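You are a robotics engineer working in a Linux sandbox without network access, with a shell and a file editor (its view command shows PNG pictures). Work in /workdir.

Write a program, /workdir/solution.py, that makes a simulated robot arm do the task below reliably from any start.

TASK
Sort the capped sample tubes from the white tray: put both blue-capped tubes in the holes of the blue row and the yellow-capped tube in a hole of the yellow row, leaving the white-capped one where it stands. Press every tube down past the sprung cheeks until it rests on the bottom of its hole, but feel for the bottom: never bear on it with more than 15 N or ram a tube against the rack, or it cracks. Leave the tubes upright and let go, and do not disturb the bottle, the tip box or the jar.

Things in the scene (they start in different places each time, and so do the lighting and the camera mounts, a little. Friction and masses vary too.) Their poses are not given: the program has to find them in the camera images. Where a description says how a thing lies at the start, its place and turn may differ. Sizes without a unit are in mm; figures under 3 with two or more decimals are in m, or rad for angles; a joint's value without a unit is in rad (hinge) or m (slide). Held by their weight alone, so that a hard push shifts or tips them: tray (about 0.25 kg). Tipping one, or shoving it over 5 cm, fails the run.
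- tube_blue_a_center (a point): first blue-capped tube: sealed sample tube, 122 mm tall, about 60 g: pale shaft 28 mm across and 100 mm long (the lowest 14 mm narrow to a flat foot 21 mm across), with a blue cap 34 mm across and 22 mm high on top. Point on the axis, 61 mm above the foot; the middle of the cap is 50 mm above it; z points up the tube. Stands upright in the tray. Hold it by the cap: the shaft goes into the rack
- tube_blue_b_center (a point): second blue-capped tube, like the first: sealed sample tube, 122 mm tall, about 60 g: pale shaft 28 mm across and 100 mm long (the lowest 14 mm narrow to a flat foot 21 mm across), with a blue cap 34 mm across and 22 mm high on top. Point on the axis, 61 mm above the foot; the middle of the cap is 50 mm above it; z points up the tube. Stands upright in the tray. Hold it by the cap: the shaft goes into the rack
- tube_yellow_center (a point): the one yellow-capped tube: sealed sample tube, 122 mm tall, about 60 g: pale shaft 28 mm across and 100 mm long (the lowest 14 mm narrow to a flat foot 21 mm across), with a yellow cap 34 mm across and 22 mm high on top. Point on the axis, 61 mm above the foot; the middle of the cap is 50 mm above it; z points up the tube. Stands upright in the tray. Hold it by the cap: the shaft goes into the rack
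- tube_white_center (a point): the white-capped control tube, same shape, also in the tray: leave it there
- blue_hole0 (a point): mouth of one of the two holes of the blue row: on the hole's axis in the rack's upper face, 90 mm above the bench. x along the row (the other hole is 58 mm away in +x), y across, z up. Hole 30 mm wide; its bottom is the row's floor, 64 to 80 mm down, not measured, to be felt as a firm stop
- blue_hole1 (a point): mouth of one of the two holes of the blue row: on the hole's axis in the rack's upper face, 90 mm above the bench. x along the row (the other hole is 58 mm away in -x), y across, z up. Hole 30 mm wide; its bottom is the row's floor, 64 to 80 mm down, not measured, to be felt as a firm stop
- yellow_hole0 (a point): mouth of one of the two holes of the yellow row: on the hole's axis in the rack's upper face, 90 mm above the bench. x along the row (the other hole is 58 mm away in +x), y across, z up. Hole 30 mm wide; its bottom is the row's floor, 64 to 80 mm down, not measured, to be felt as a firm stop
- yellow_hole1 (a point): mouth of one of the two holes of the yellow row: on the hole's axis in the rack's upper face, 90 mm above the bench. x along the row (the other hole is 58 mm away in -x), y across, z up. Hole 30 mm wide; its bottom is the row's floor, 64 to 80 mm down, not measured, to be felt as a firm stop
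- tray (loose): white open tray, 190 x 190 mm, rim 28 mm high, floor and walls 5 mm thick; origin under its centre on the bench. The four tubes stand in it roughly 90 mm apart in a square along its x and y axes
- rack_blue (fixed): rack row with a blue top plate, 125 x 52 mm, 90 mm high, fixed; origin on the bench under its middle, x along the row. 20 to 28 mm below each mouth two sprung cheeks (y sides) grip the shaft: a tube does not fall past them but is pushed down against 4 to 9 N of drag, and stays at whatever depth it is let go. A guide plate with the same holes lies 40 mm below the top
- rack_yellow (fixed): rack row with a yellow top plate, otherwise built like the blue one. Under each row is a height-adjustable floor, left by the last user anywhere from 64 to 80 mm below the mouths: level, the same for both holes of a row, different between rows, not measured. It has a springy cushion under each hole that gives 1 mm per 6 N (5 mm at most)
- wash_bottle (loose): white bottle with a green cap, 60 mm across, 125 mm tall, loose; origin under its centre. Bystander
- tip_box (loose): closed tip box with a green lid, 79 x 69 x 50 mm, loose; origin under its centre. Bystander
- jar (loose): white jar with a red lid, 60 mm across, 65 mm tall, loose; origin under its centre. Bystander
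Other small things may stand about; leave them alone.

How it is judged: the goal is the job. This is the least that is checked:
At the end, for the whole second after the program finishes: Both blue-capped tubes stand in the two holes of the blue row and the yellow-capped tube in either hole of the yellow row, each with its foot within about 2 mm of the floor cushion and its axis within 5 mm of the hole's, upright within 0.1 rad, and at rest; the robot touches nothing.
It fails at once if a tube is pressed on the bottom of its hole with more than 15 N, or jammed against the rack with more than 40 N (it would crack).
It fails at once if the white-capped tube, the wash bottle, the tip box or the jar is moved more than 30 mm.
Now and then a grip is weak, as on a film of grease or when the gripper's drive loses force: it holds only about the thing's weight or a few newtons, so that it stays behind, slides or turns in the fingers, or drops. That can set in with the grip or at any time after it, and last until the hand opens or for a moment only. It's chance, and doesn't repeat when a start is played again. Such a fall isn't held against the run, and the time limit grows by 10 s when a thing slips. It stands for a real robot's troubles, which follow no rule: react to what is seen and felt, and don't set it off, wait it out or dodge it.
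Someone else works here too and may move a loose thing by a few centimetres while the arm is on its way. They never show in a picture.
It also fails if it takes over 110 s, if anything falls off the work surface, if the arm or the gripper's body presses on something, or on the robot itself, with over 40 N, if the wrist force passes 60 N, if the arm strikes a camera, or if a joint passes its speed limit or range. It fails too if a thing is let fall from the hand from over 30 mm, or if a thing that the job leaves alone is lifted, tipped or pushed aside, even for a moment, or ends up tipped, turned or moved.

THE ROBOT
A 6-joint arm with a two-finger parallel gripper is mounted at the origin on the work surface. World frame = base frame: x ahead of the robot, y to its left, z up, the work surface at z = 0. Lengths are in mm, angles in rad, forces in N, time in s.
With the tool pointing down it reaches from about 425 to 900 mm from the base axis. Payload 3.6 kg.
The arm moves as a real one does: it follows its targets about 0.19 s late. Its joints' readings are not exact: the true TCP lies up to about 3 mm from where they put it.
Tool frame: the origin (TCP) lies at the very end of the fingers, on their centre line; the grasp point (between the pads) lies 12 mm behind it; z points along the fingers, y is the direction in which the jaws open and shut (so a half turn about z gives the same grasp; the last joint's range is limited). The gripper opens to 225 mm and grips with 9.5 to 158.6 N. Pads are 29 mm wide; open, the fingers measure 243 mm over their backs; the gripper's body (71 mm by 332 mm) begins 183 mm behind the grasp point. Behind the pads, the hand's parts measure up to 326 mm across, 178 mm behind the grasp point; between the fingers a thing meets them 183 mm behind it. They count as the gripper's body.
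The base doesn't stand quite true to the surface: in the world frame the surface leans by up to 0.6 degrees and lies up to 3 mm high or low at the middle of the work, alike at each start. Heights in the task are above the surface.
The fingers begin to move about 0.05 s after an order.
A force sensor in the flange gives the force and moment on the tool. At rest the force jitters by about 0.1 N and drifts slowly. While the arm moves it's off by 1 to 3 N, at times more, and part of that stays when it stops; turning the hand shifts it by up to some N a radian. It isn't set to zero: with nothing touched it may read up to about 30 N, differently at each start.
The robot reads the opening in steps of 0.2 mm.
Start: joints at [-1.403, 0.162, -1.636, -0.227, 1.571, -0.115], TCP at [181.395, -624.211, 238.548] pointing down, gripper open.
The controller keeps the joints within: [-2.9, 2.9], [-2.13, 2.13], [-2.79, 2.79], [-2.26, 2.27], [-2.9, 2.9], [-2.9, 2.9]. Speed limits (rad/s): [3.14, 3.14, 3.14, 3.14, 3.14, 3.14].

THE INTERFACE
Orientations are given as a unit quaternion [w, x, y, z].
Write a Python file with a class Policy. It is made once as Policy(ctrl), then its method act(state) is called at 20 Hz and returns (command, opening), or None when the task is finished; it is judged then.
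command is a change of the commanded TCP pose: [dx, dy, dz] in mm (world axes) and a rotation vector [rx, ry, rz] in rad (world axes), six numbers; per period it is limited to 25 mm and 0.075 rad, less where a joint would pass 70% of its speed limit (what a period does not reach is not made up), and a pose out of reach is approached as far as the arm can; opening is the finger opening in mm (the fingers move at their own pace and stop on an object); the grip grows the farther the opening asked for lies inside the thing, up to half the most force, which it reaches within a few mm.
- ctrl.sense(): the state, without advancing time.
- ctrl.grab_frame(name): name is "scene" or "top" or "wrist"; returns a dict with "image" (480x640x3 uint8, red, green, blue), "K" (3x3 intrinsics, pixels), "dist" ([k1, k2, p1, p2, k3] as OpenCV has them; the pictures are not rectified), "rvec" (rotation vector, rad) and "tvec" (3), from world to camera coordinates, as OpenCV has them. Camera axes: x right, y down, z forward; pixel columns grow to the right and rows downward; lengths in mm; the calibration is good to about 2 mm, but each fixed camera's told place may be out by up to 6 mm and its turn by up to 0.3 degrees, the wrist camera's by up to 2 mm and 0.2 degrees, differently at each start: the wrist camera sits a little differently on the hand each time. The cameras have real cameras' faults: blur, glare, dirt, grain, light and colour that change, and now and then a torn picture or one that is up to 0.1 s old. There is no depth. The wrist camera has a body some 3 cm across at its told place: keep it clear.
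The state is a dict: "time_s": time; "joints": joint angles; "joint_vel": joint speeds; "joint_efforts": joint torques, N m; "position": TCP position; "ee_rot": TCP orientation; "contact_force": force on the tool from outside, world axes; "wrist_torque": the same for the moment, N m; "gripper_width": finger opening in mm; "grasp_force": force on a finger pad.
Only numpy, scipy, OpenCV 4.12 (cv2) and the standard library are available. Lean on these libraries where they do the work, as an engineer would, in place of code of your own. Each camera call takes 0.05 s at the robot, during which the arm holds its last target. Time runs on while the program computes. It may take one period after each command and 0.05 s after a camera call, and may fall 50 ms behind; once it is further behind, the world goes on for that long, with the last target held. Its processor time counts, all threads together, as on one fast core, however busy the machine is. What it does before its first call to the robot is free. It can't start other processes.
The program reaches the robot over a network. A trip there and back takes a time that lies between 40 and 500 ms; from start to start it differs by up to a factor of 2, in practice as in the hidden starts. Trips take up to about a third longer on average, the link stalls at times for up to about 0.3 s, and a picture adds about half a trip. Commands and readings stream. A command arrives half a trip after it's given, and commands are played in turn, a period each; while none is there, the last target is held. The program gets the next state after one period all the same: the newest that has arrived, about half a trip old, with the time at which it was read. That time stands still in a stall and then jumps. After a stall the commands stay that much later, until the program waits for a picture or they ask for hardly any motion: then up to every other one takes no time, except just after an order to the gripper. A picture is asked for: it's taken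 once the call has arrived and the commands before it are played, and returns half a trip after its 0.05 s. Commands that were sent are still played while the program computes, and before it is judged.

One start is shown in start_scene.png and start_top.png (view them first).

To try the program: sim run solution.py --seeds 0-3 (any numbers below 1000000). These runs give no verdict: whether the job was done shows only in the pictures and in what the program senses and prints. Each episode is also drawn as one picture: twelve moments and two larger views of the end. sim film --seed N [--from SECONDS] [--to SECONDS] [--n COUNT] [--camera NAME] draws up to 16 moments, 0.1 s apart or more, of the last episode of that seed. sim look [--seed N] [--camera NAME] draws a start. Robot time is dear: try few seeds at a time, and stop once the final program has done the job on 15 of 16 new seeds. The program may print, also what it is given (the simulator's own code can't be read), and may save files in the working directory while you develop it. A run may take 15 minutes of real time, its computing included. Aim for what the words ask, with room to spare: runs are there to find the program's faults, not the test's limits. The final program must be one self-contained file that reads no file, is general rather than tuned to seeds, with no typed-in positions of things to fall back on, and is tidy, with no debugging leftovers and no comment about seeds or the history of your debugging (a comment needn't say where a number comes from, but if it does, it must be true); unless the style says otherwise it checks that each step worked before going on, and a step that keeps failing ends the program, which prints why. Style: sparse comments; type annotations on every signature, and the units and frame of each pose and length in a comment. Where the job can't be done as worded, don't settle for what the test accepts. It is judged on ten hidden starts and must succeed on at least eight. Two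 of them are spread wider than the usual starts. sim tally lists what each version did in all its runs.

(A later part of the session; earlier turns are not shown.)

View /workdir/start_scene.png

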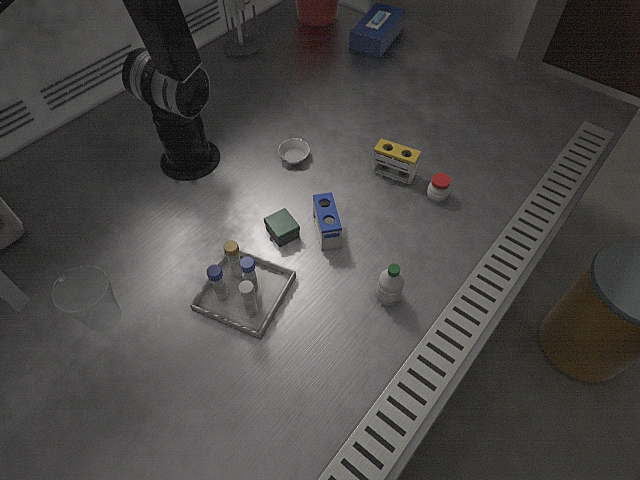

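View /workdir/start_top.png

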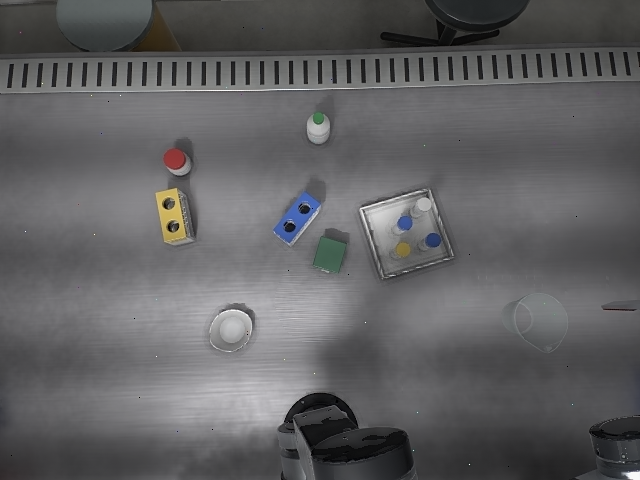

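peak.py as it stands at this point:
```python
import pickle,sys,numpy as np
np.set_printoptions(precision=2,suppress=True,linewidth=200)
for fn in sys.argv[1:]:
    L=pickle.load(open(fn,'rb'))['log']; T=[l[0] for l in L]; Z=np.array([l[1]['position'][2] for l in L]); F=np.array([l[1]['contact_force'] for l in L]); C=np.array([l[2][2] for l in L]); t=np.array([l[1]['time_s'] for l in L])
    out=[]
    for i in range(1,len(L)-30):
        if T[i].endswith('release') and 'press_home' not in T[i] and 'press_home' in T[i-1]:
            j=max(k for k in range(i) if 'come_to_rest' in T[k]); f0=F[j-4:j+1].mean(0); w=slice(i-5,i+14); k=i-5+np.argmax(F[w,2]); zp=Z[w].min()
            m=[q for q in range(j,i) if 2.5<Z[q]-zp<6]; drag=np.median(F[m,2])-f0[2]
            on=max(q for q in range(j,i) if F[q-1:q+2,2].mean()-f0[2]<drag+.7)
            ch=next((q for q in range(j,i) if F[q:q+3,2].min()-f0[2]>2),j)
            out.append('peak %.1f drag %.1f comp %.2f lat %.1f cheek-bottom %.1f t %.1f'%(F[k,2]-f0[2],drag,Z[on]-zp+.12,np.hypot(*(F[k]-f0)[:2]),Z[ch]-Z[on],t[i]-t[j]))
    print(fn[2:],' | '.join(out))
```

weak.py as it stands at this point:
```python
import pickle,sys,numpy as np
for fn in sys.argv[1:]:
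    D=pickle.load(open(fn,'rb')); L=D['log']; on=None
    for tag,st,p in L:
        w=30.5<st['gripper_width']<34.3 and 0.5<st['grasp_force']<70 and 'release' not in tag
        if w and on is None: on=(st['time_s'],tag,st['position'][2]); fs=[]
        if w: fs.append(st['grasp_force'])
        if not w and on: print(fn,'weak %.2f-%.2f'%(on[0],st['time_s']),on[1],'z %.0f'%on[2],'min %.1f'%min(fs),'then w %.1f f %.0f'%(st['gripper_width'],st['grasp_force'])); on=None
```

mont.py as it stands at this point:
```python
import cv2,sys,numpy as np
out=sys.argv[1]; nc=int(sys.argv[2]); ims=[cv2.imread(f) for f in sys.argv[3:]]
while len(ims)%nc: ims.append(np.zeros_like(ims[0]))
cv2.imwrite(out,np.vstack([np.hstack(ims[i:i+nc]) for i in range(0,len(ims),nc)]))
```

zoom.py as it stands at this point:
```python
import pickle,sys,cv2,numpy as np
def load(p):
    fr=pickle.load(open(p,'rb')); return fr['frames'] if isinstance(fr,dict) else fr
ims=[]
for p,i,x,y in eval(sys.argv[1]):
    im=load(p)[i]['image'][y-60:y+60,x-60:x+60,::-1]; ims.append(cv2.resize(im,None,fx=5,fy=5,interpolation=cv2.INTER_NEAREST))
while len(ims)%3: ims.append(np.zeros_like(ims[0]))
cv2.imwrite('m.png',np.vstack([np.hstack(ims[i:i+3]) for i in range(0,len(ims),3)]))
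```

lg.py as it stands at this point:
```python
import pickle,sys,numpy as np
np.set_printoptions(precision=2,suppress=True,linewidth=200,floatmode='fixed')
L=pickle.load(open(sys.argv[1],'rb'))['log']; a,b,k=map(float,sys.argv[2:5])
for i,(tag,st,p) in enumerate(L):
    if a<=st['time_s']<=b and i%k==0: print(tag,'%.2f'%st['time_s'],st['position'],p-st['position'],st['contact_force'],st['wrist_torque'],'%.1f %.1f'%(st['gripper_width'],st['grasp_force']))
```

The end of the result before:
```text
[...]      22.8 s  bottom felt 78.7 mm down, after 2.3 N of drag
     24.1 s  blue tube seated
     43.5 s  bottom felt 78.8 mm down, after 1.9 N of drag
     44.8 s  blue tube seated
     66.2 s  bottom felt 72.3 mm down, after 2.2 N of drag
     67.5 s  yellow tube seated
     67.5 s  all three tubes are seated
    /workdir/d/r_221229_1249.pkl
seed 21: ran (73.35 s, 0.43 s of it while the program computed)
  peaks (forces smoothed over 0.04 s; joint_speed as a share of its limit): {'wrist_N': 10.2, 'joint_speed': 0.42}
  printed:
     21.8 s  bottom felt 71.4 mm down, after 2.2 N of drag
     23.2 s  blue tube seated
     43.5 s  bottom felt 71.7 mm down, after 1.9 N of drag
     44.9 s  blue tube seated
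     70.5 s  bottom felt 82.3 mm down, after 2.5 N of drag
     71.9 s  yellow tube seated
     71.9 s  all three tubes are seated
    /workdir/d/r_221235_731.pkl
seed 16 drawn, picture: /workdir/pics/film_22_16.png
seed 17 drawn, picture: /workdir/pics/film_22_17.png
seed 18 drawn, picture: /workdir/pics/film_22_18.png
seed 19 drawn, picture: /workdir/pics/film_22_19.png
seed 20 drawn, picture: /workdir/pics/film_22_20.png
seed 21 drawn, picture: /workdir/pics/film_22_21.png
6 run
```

```bash
cd /workdir; python3 peak.py d/r_2211*.pkl d/r_2212*.pkl; python3 weak.py d/r_2211*.pkl d/r_2212*.pkl; python3 an.py d/r_221152_1464.pkl pg g1.png | awk '$1<29'; python3 an.py d/r_221229_1249.pkl g g2.png;  python3 mont.py g.png 1 g1.png g2.png; python3 an.py d/r_221152_480.pkl n | grep fit_ | head -8; python3 an.py d/r_221152_1464.pkl n | grep fit_ ; python3 - <<'E'
import pickle,numpy as np
L=pickle.load(open('d/r_221229_1249.pkl','rb'))['log']
F=np.array([l[1]['contact_force'] for l in L]); n=np.linalg.norm(F-F[0],axis=1)
for i in np.argsort(-n)[:8]: print(L[i][0],L[i][1]['time_s'],n[i].round(1),(F[i]-F[0]).round(1))
E
```

View /workdir/g.png

```text
r_221152_1464.pkl peak 10.3 drag 3.0 comp 1.83 lat 1.8 cheek-bottom 41.8 t 13.3 | peak 10.6 drag 2.8 comp 1.38 lat 3.0 cheek-bottom 41.2 t 10.2
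r_221152_480.pkl peak 11.6 drag 2.6 comp 1.50 lat 6.1 cheek-bottom 46.6 t 13.3 | peak 11.4 drag 3.5 comp 1.46 lat 5.0 cheek-bottom 48.1 t 10.1
r_221152_625.pkl peak 10.7 drag 3.0 comp 1.48 lat 2.1 cheek-bottom 43.9 t 13.3 | peak 10.4 drag 3.4 comp 1.45 lat 2.0 cheek-bottom 43.6 t 10.8
r_221152_648.pkl peak 10.7 drag 3.0 comp 1.55 lat 2.2 cheek-bottom 37.2 t 11.6 | peak 10.5 drag 3.1 comp 1.37 lat 3.1 cheek-bottom 37.0 t 10.8
r_221229_1249.pkl peak 10.7 drag 3.1 comp 2.37 lat 4.3 cheek-bottom 45.9 t 11.7 | peak 9.4 drag 1.9 comp 2.27 lat 5.0 cheek-bottom 45.7 t 9.4
r_221235_731.pkl peak 10.3 drag 2.6 comp 1.43 lat 3.0 cheek-bottom 38.4 t 10.2 | peak 9.9 drag 2.1 comp 1.47 lat 3.5 cheek-bottom 37.8 t 9.5
d/r_221152_1464.pkl weak 6.81-7.25 /insert/line_up/move_to_height/move z 102 min 29.8 then w 32.5 f 79
d/r_221152_1464.pkl weak 35.47-35.62 /insert/line_up/move z 276 min 5.5 then w 32.7 f 79
d/r_221152_480.pkl weak 6.67-7.17 /insert/line_up/move_to_height/move z 102 min 3.5 then w 32.9 f 88
d/r_221152_625.pkl weak 6.67-7.10 /insert/line_up/move_to_height/move z 102 min 30.3 then w 32.5 f 79
d/r_221235_731.pkl weak 28.43-28.48 /grip_cap/grip/look z 102 min 28.5 then w 32.5 f 79
0.2 /find_tube/move
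2.2 /find_tube/look
2.6 /find_tube/move
4.5 /grip_cap/look
4.9 /grip_cap/move
5.4 /grip_cap/move_to_height/move
6.1 /grip_cap/grip
6.4 /grip_cap/grip/look
6.8 /insert/line_up/move_to_height/move
8.2 /insert/line_up/move
10.0 /insert/line_up/look
10.5 /insert/line_up/hold_above/move
11.6 /insert/line_up/look
12.0 /insert/line_up/hold_above/move
12.7 /insert/come_to_rest
13.1 /insert/press_home/run
26.3 /insert/press_home
26.4 /release
26.7 /move_to_height/move
27.7 /find_tube/move
3 wrist 4.8 fit_cap (array([ 512.78, -296.25,  127.  ]), 1.0)
4 wrist 6.6 fit_cap (array([ 512.13, -296.42,  127.  ]), 1.0)
5 wrist 9.7 fit_cap (array([509.8 ,  16.54, 292.68]), 1.0)
5 wrist 9.7 fit_rack (array([552.05,   7.  ,  -0.13]), 0.9662921348314607)
6 wrist 11.1 fit_rack (array([551.94,   6.82,  -0.13]), 0.9836065573770492)
6 wrist 11.1 fit_foot (array([530.  ,   9.89, 106.31]), 1.0)
7 wrist 12.4 fit_rack (array([552.13,   6.74,  -0.13]), 0.9344262295081968)
7 wrist 12.4 fit_foot (array([531.07,   9.49, 105.7 ]), 0.44)
3 wrist 5.3 fit_cap (array([ 463.7 , -288.49,  127.  ]), 0.9666666666666667)
4 wrist 7.2 fit_cap (array([ 462.28, -288.58,  127.  ]), 0.8333333333333334)
5 wrist 10.9 fit_cap (array([505.74, 129.7 , 299.1 ]), 0.7)
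5 wrist 10.9 fit_rack (array([558.07, 126.76,  -0.03]), 0.967032967032967)
6 wrist 12.4 fit_rack (array([558.84, 126.55,  -0.03]), 0.9166666666666666)
6 wrist 12.4 fit_foot (array([530.73, 130.09, 106.4 ]), 0.76)
8 wrist 31.8 fit_cap (array([ 422.41, -365.31,  127.  ]), 0.8666666666666667)
9 wrist 33.7 fit_cap (array([ 422.73, -364.99,  127.  ]), 0.5666666666666667)
10 wrist 37.3 fit_cap (array([571.99, 124.81, 295.42]), 0.7)
11 wrist 38.8 fit_foot (array([590.79, 125.45, 106.32]), 0.8)
13 wrist 55.3 fit_cap (array([ 542.43, -325.45,  127.  ]), 0.9333333333333333)
14 wrist 57.4 fit_cap (array([ 541.77, -325.97,  127.  ]), 0.5666666666666667)
15 wrist 61.2 fit_cap (array([494.73, 322.29, 298.21]), 0.5333333333333333)
15 wrist 61.2 fit_rack (array([549.53, 336.12,   0.24]), 0.6847826086956522)
16 wrist 62.7 fit_rack (array([549.79, 336.  ,   0.24]), 0.6885245901639344)
16 wrist 62.7 fit_foot (array([522.93, 330.82, 106.22]), 0.68)
/insert/line_up/move_to_height/move 6.7667 16.6 [-3.3 -4.9 15.5]
/insert/line_up/move_to_height/move 50.375 15.0 [-0.9 -4.7 14.2]
/insert/line_up/move_to_height/move 29.85 14.9 [-2.2 -5.3 13.7]
/insert/line_up/move_to_height/move 6.7083 14.8 [-4.4 -3.8 13.6]
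/release 22.8917 14.2 [-8.2 -6.3  9.8]
/insert/press_home/run 43.3917 14.1 [-8.9 -5.6  9.4]
/insert/press_home 43.4583 14.1 [-9.1 -5.3  9.3]
/release 66.2917 13.9 [-5.6 -8.7  9.3]
```

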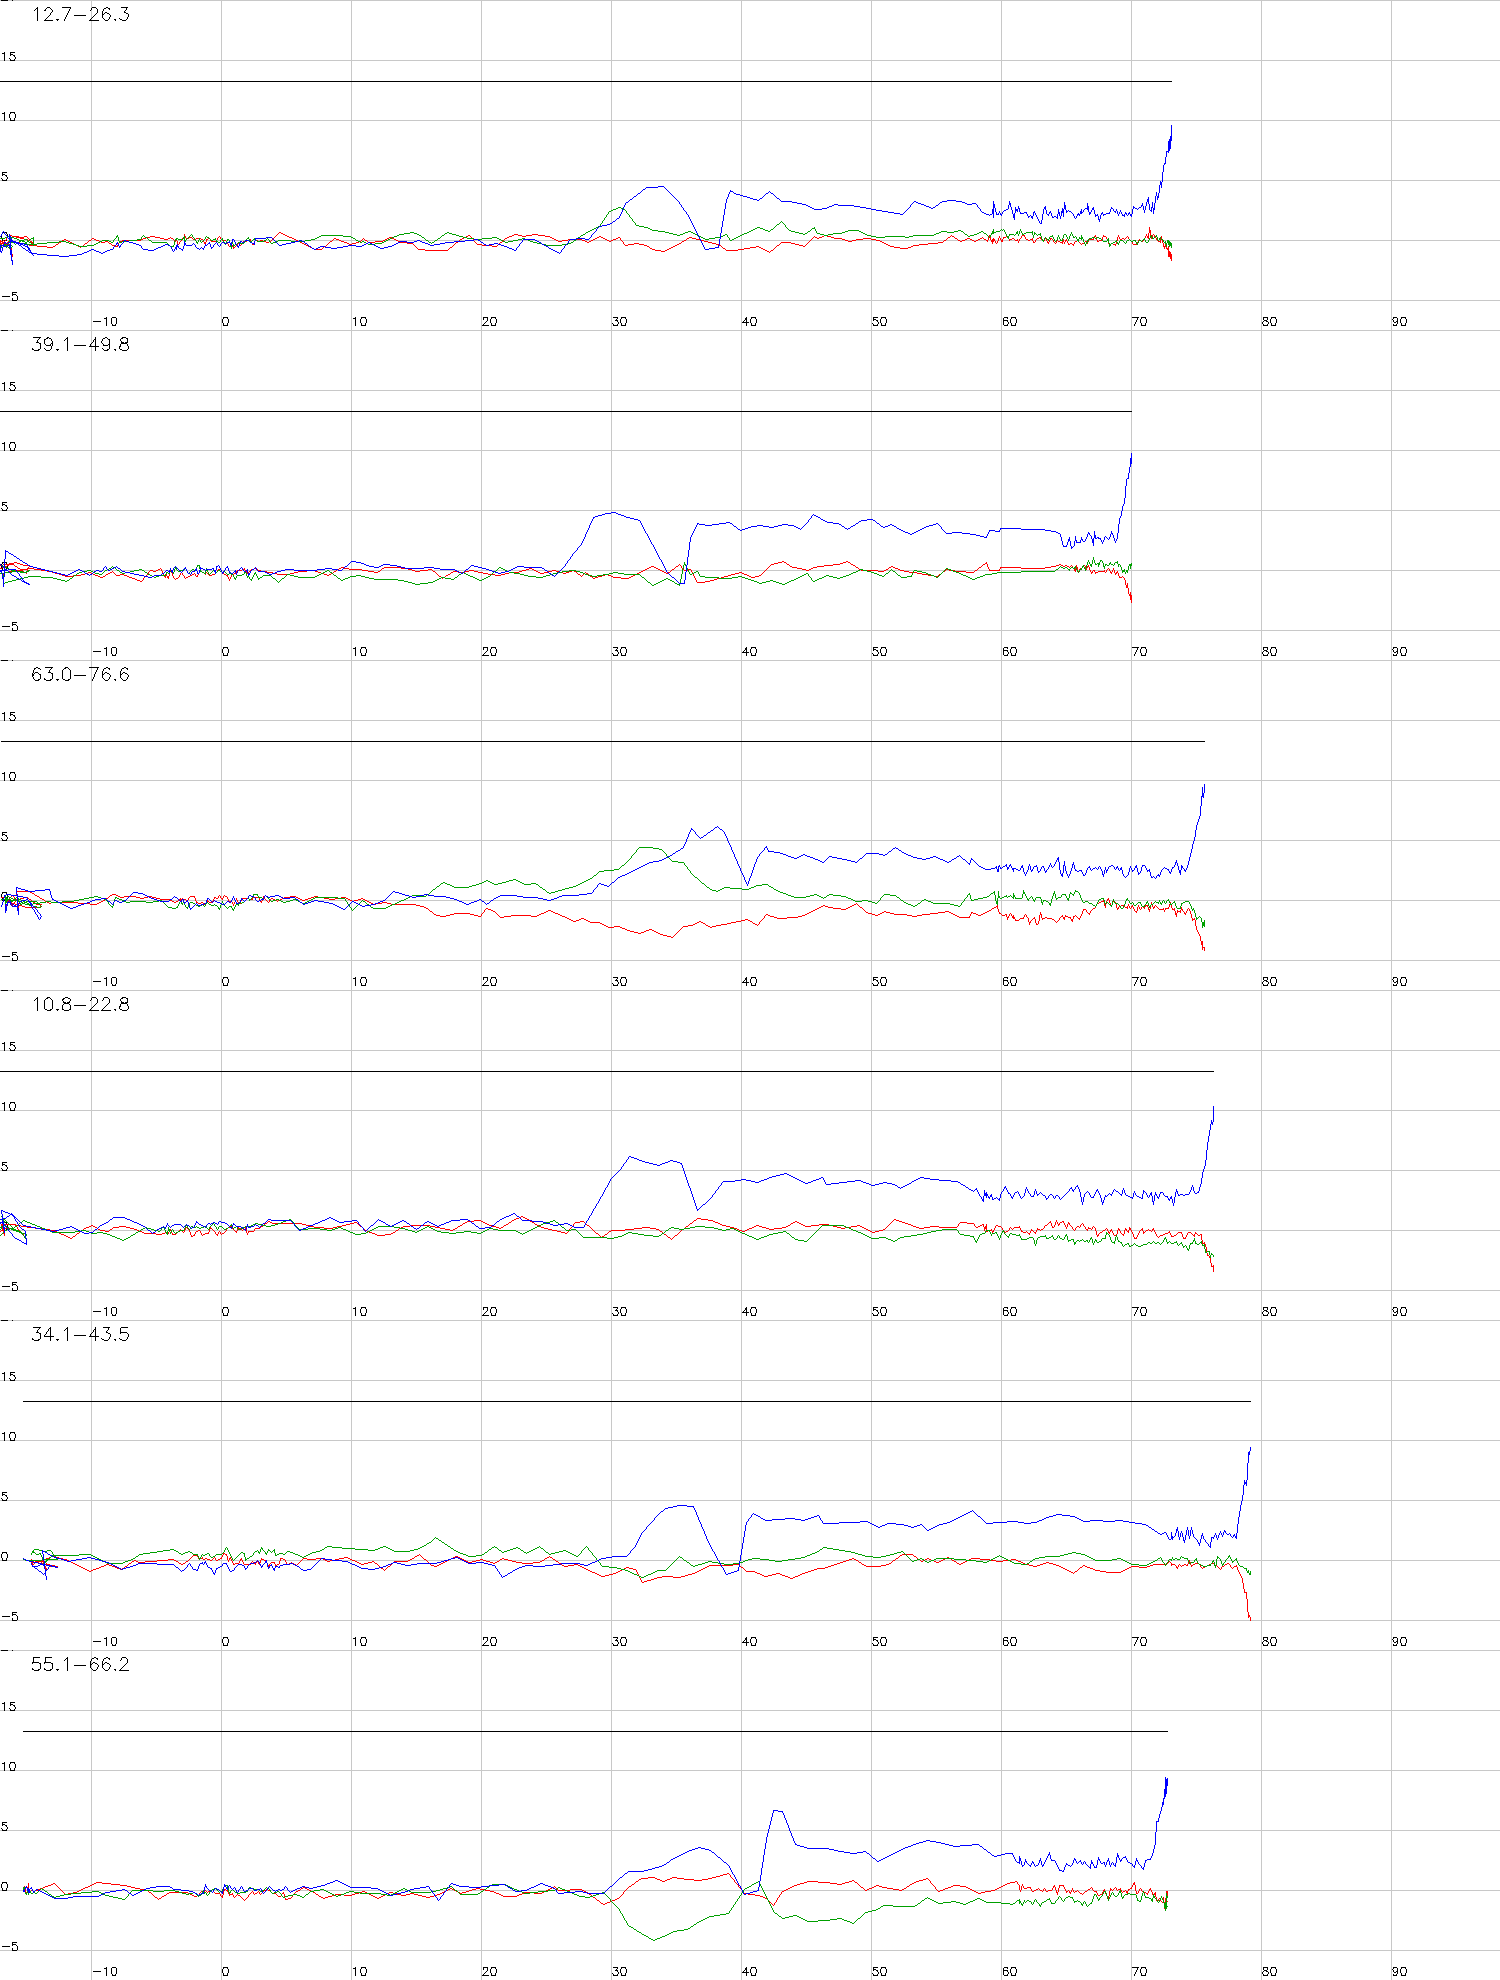

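```bash
cd /workdir; python3 zoom.py "[('d/r_221152_480.pkl',i,325,240) for i in (5,6,7)]+[('d/r_221152_1464.pkl',i,325,240) for i in (9,11,13,14,15,16)]"; python3 an.py d/r_221152_480.pkl g g1.png;  python3 lg.py d/r_221152_480.pkl 6.3 8 1 | cut -c1-170
```

View /workdir/m.png

View /workdir/g1.png

```text
/insert/line_up/move_to_height/move 6.67 [ 513.06 -296.58  101.72] [-0.28  0.32  1.34] [ -5.36 -11.47  14.28] [ 0.37 -0.03  0.15] 32.7 44.5
/insert/line_up/move_to_height/move 6.72 [ 513.04 -296.57  101.66] [-0.25  0.31  4.91] [ -5.68 -11.29  13.07] [0.27 0.04 0.14] 33.4 7.7
/insert/line_up/move_to_height/move 6.78 [ 513.02 -296.56  101.61] [-0.24  0.31 10.87] [ -5.34 -11.75  12.86] [0.26 0.02 0.15] 33.7 3.8
/insert/line_up/move_to_height/move 6.82 [ 513.02 -296.56  101.60] [-0.24  0.30 19.44] [ -5.47 -11.50  13.16] [0.28 0.02 0.14] 33.7 3.5
/insert/line_up/move_to_height/move 6.88 [ 513.02 -296.56  101.59] [-0.23  0.30 30.64] [ -5.72 -11.81  12.67] [0.26 0.03 0.15] 33.7 3.5
/insert/line_up/move_to_height/move 6.92 [ 513.02 -296.56  101.59] [-0.23  0.30 44.22] [ -5.68 -11.86  12.64] [0.26 0.02 0.15] 33.7 3.5
/insert/line_up/move_to_height/move 6.97 [ 513.02 -296.56  101.59] [-0.24  0.30 59.68] [ -5.44 -11.95  13.01] [0.28 0.02 0.15] 33.7 3.5
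/insert/line_up/move_to_height/move 6.99 [ 513.02 -296.56  101.59] [-0.23  0.30 76.36] [ -5.74 -11.50  12.99] [0.27 0.02 0.15] 33.7 3.5
/insert/line_up/move_to_height/move 7.08 [ 510.79 -294.86  100.76] [ 1.99 -1.40 94.29] [ -5.27 -11.77   8.48] [0.30 0.01 0.13] 33.7 3.5
/insert/line_up/move_to_height/move 7.12 [ 509.37 -293.78  102.30] [  3.42  -2.47 109.43] [ -7.23 -10.52   8.95] [0.36 0.19 0.14] 33.7 3.5
/insert/line_up/move_to_height/move 7.17 [ 509.39 -293.79  108.10] [  3.40  -2.46 119.10] [ -5.48 -10.19  10.21] [ 0.40 -0.11  0.10] 32.9 87.9
/insert/line_up/move_to_height/move 7.22 [ 509.72 -294.06  113.97] [  3.06  -2.19 126.81] [ -5.16 -11.58   8.78] [0.20 0.02 0.14] 32.7 79.3
/insert/line_up/move_to_height/move 7.26 [ 509.96 -294.24  121.21] [  2.82  -2.01 130.75] [ -4.07 -13.25   7.44] [0.21 0.01 0.13] 32.5 79.3
/insert/line_up/move_to_height/move 7.33 [ 510.42 -294.59  138.03] [  2.37  -1.66 122.49] [ -5.34 -11.88   7.92] [0.22 0.03 0.15] 32.5 79.3
/insert/line_up/move_to_height/move 7.38 [ 510.77 -294.86  149.28] [  2.01  -1.39 117.14] [ -4.90 -10.75  11.71] [0.21 0.02 0.14] 32.5 79.3
/insert/line_up/move_to_height/move 7.42 [ 511.26 -295.24  164.08] [  1.52  -1.02 105.87] [ -5.34 -12.25  11.50] [0.19 0.02 0.14] 32.5 79.3
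/insert/line_up/move_to_height/move 7.47 [ 511.74 -295.60  179.67] [ 1.04 -0.66 91.91] [ -4.71 -12.18  12.42] [ 0.19 -0.01  0.15] 32.5 79.3
/insert/line_up/move_to_height/move 7.53 [ 512.15 -295.90  195.32] [ 0.64 -0.35 76.68] [ -5.42 -12.48  13.80] [0.19 0.02 0.15] 32.5 79.3
/insert/line_up/move 7.57 [ 512.40 -296.10  207.89] [ 0.38  0.18 64.11] [ -5.64 -11.85  11.33] [0.19 0.01 0.15] 32.5 79.3
/insert/line_up/move 7.62 [ 512.60 -296.25  221.84] [ 0.17  1.66 50.16] [ -4.22 -12.61  13.30] [0.19 0.02 0.14] 32.5 79.3
/insert/line_up/move 7.67 [ 512.67 -296.31  234.03] [ 0.07  4.62 37.97] [ -6.02 -11.72  13.95] [0.20 0.03 0.14] 32.5 79.3
/insert/line_up/move 7.71 [ 512.66 -296.30  242.59] [ 0.05  9.58 29.41] [ -4.86 -11.43  13.83] [0.21 0.02 0.14] 32.5 79.3
/insert/line_up/move 7.78 [ 512.53 -296.20  252.99] [ 0.12 16.90 19.01] [ -6.54 -12.26  13.45] [0.22 0.03 0.15] 32.5 79.3
/insert/line_up/move 7.83 [ 512.38 -296.08  258.25] [ 0.19 26.86 13.75] [ -5.72 -12.98  13.72] [0.21 0.01 0.14] 32.5 79.3
/insert/line_up/move 7.88 [ 512.16 -295.92  262.49] [ 0.32 39.47  9.51] [ -5.46 -12.08  13.23] [0.22 0.03 0.14] 32.5 79.3
/insert/line_up/move 7.92 [ 512.05 -295.83  264.73] [ 0.31 54.75  7.27] [ -5.67 -12.08  12.10] [0.21 0.02 0.15] 32.5 79.3
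/insert/line_up/move 7.97 [ 511.88 -295.71  266.47] [ 0.35 72.32  5.53] [ -5.13 -12.52  11.99] [0.17 0.00 0.14] 32.5 79.3
/insert/line_up/move 7.99 [ 511.69 -295.56  267.32] [ 0.38 91.77  4.68] [ -5.36 -12.69  12.11] [ 0.17 -0.03  0.14] 32.5 79.3
```

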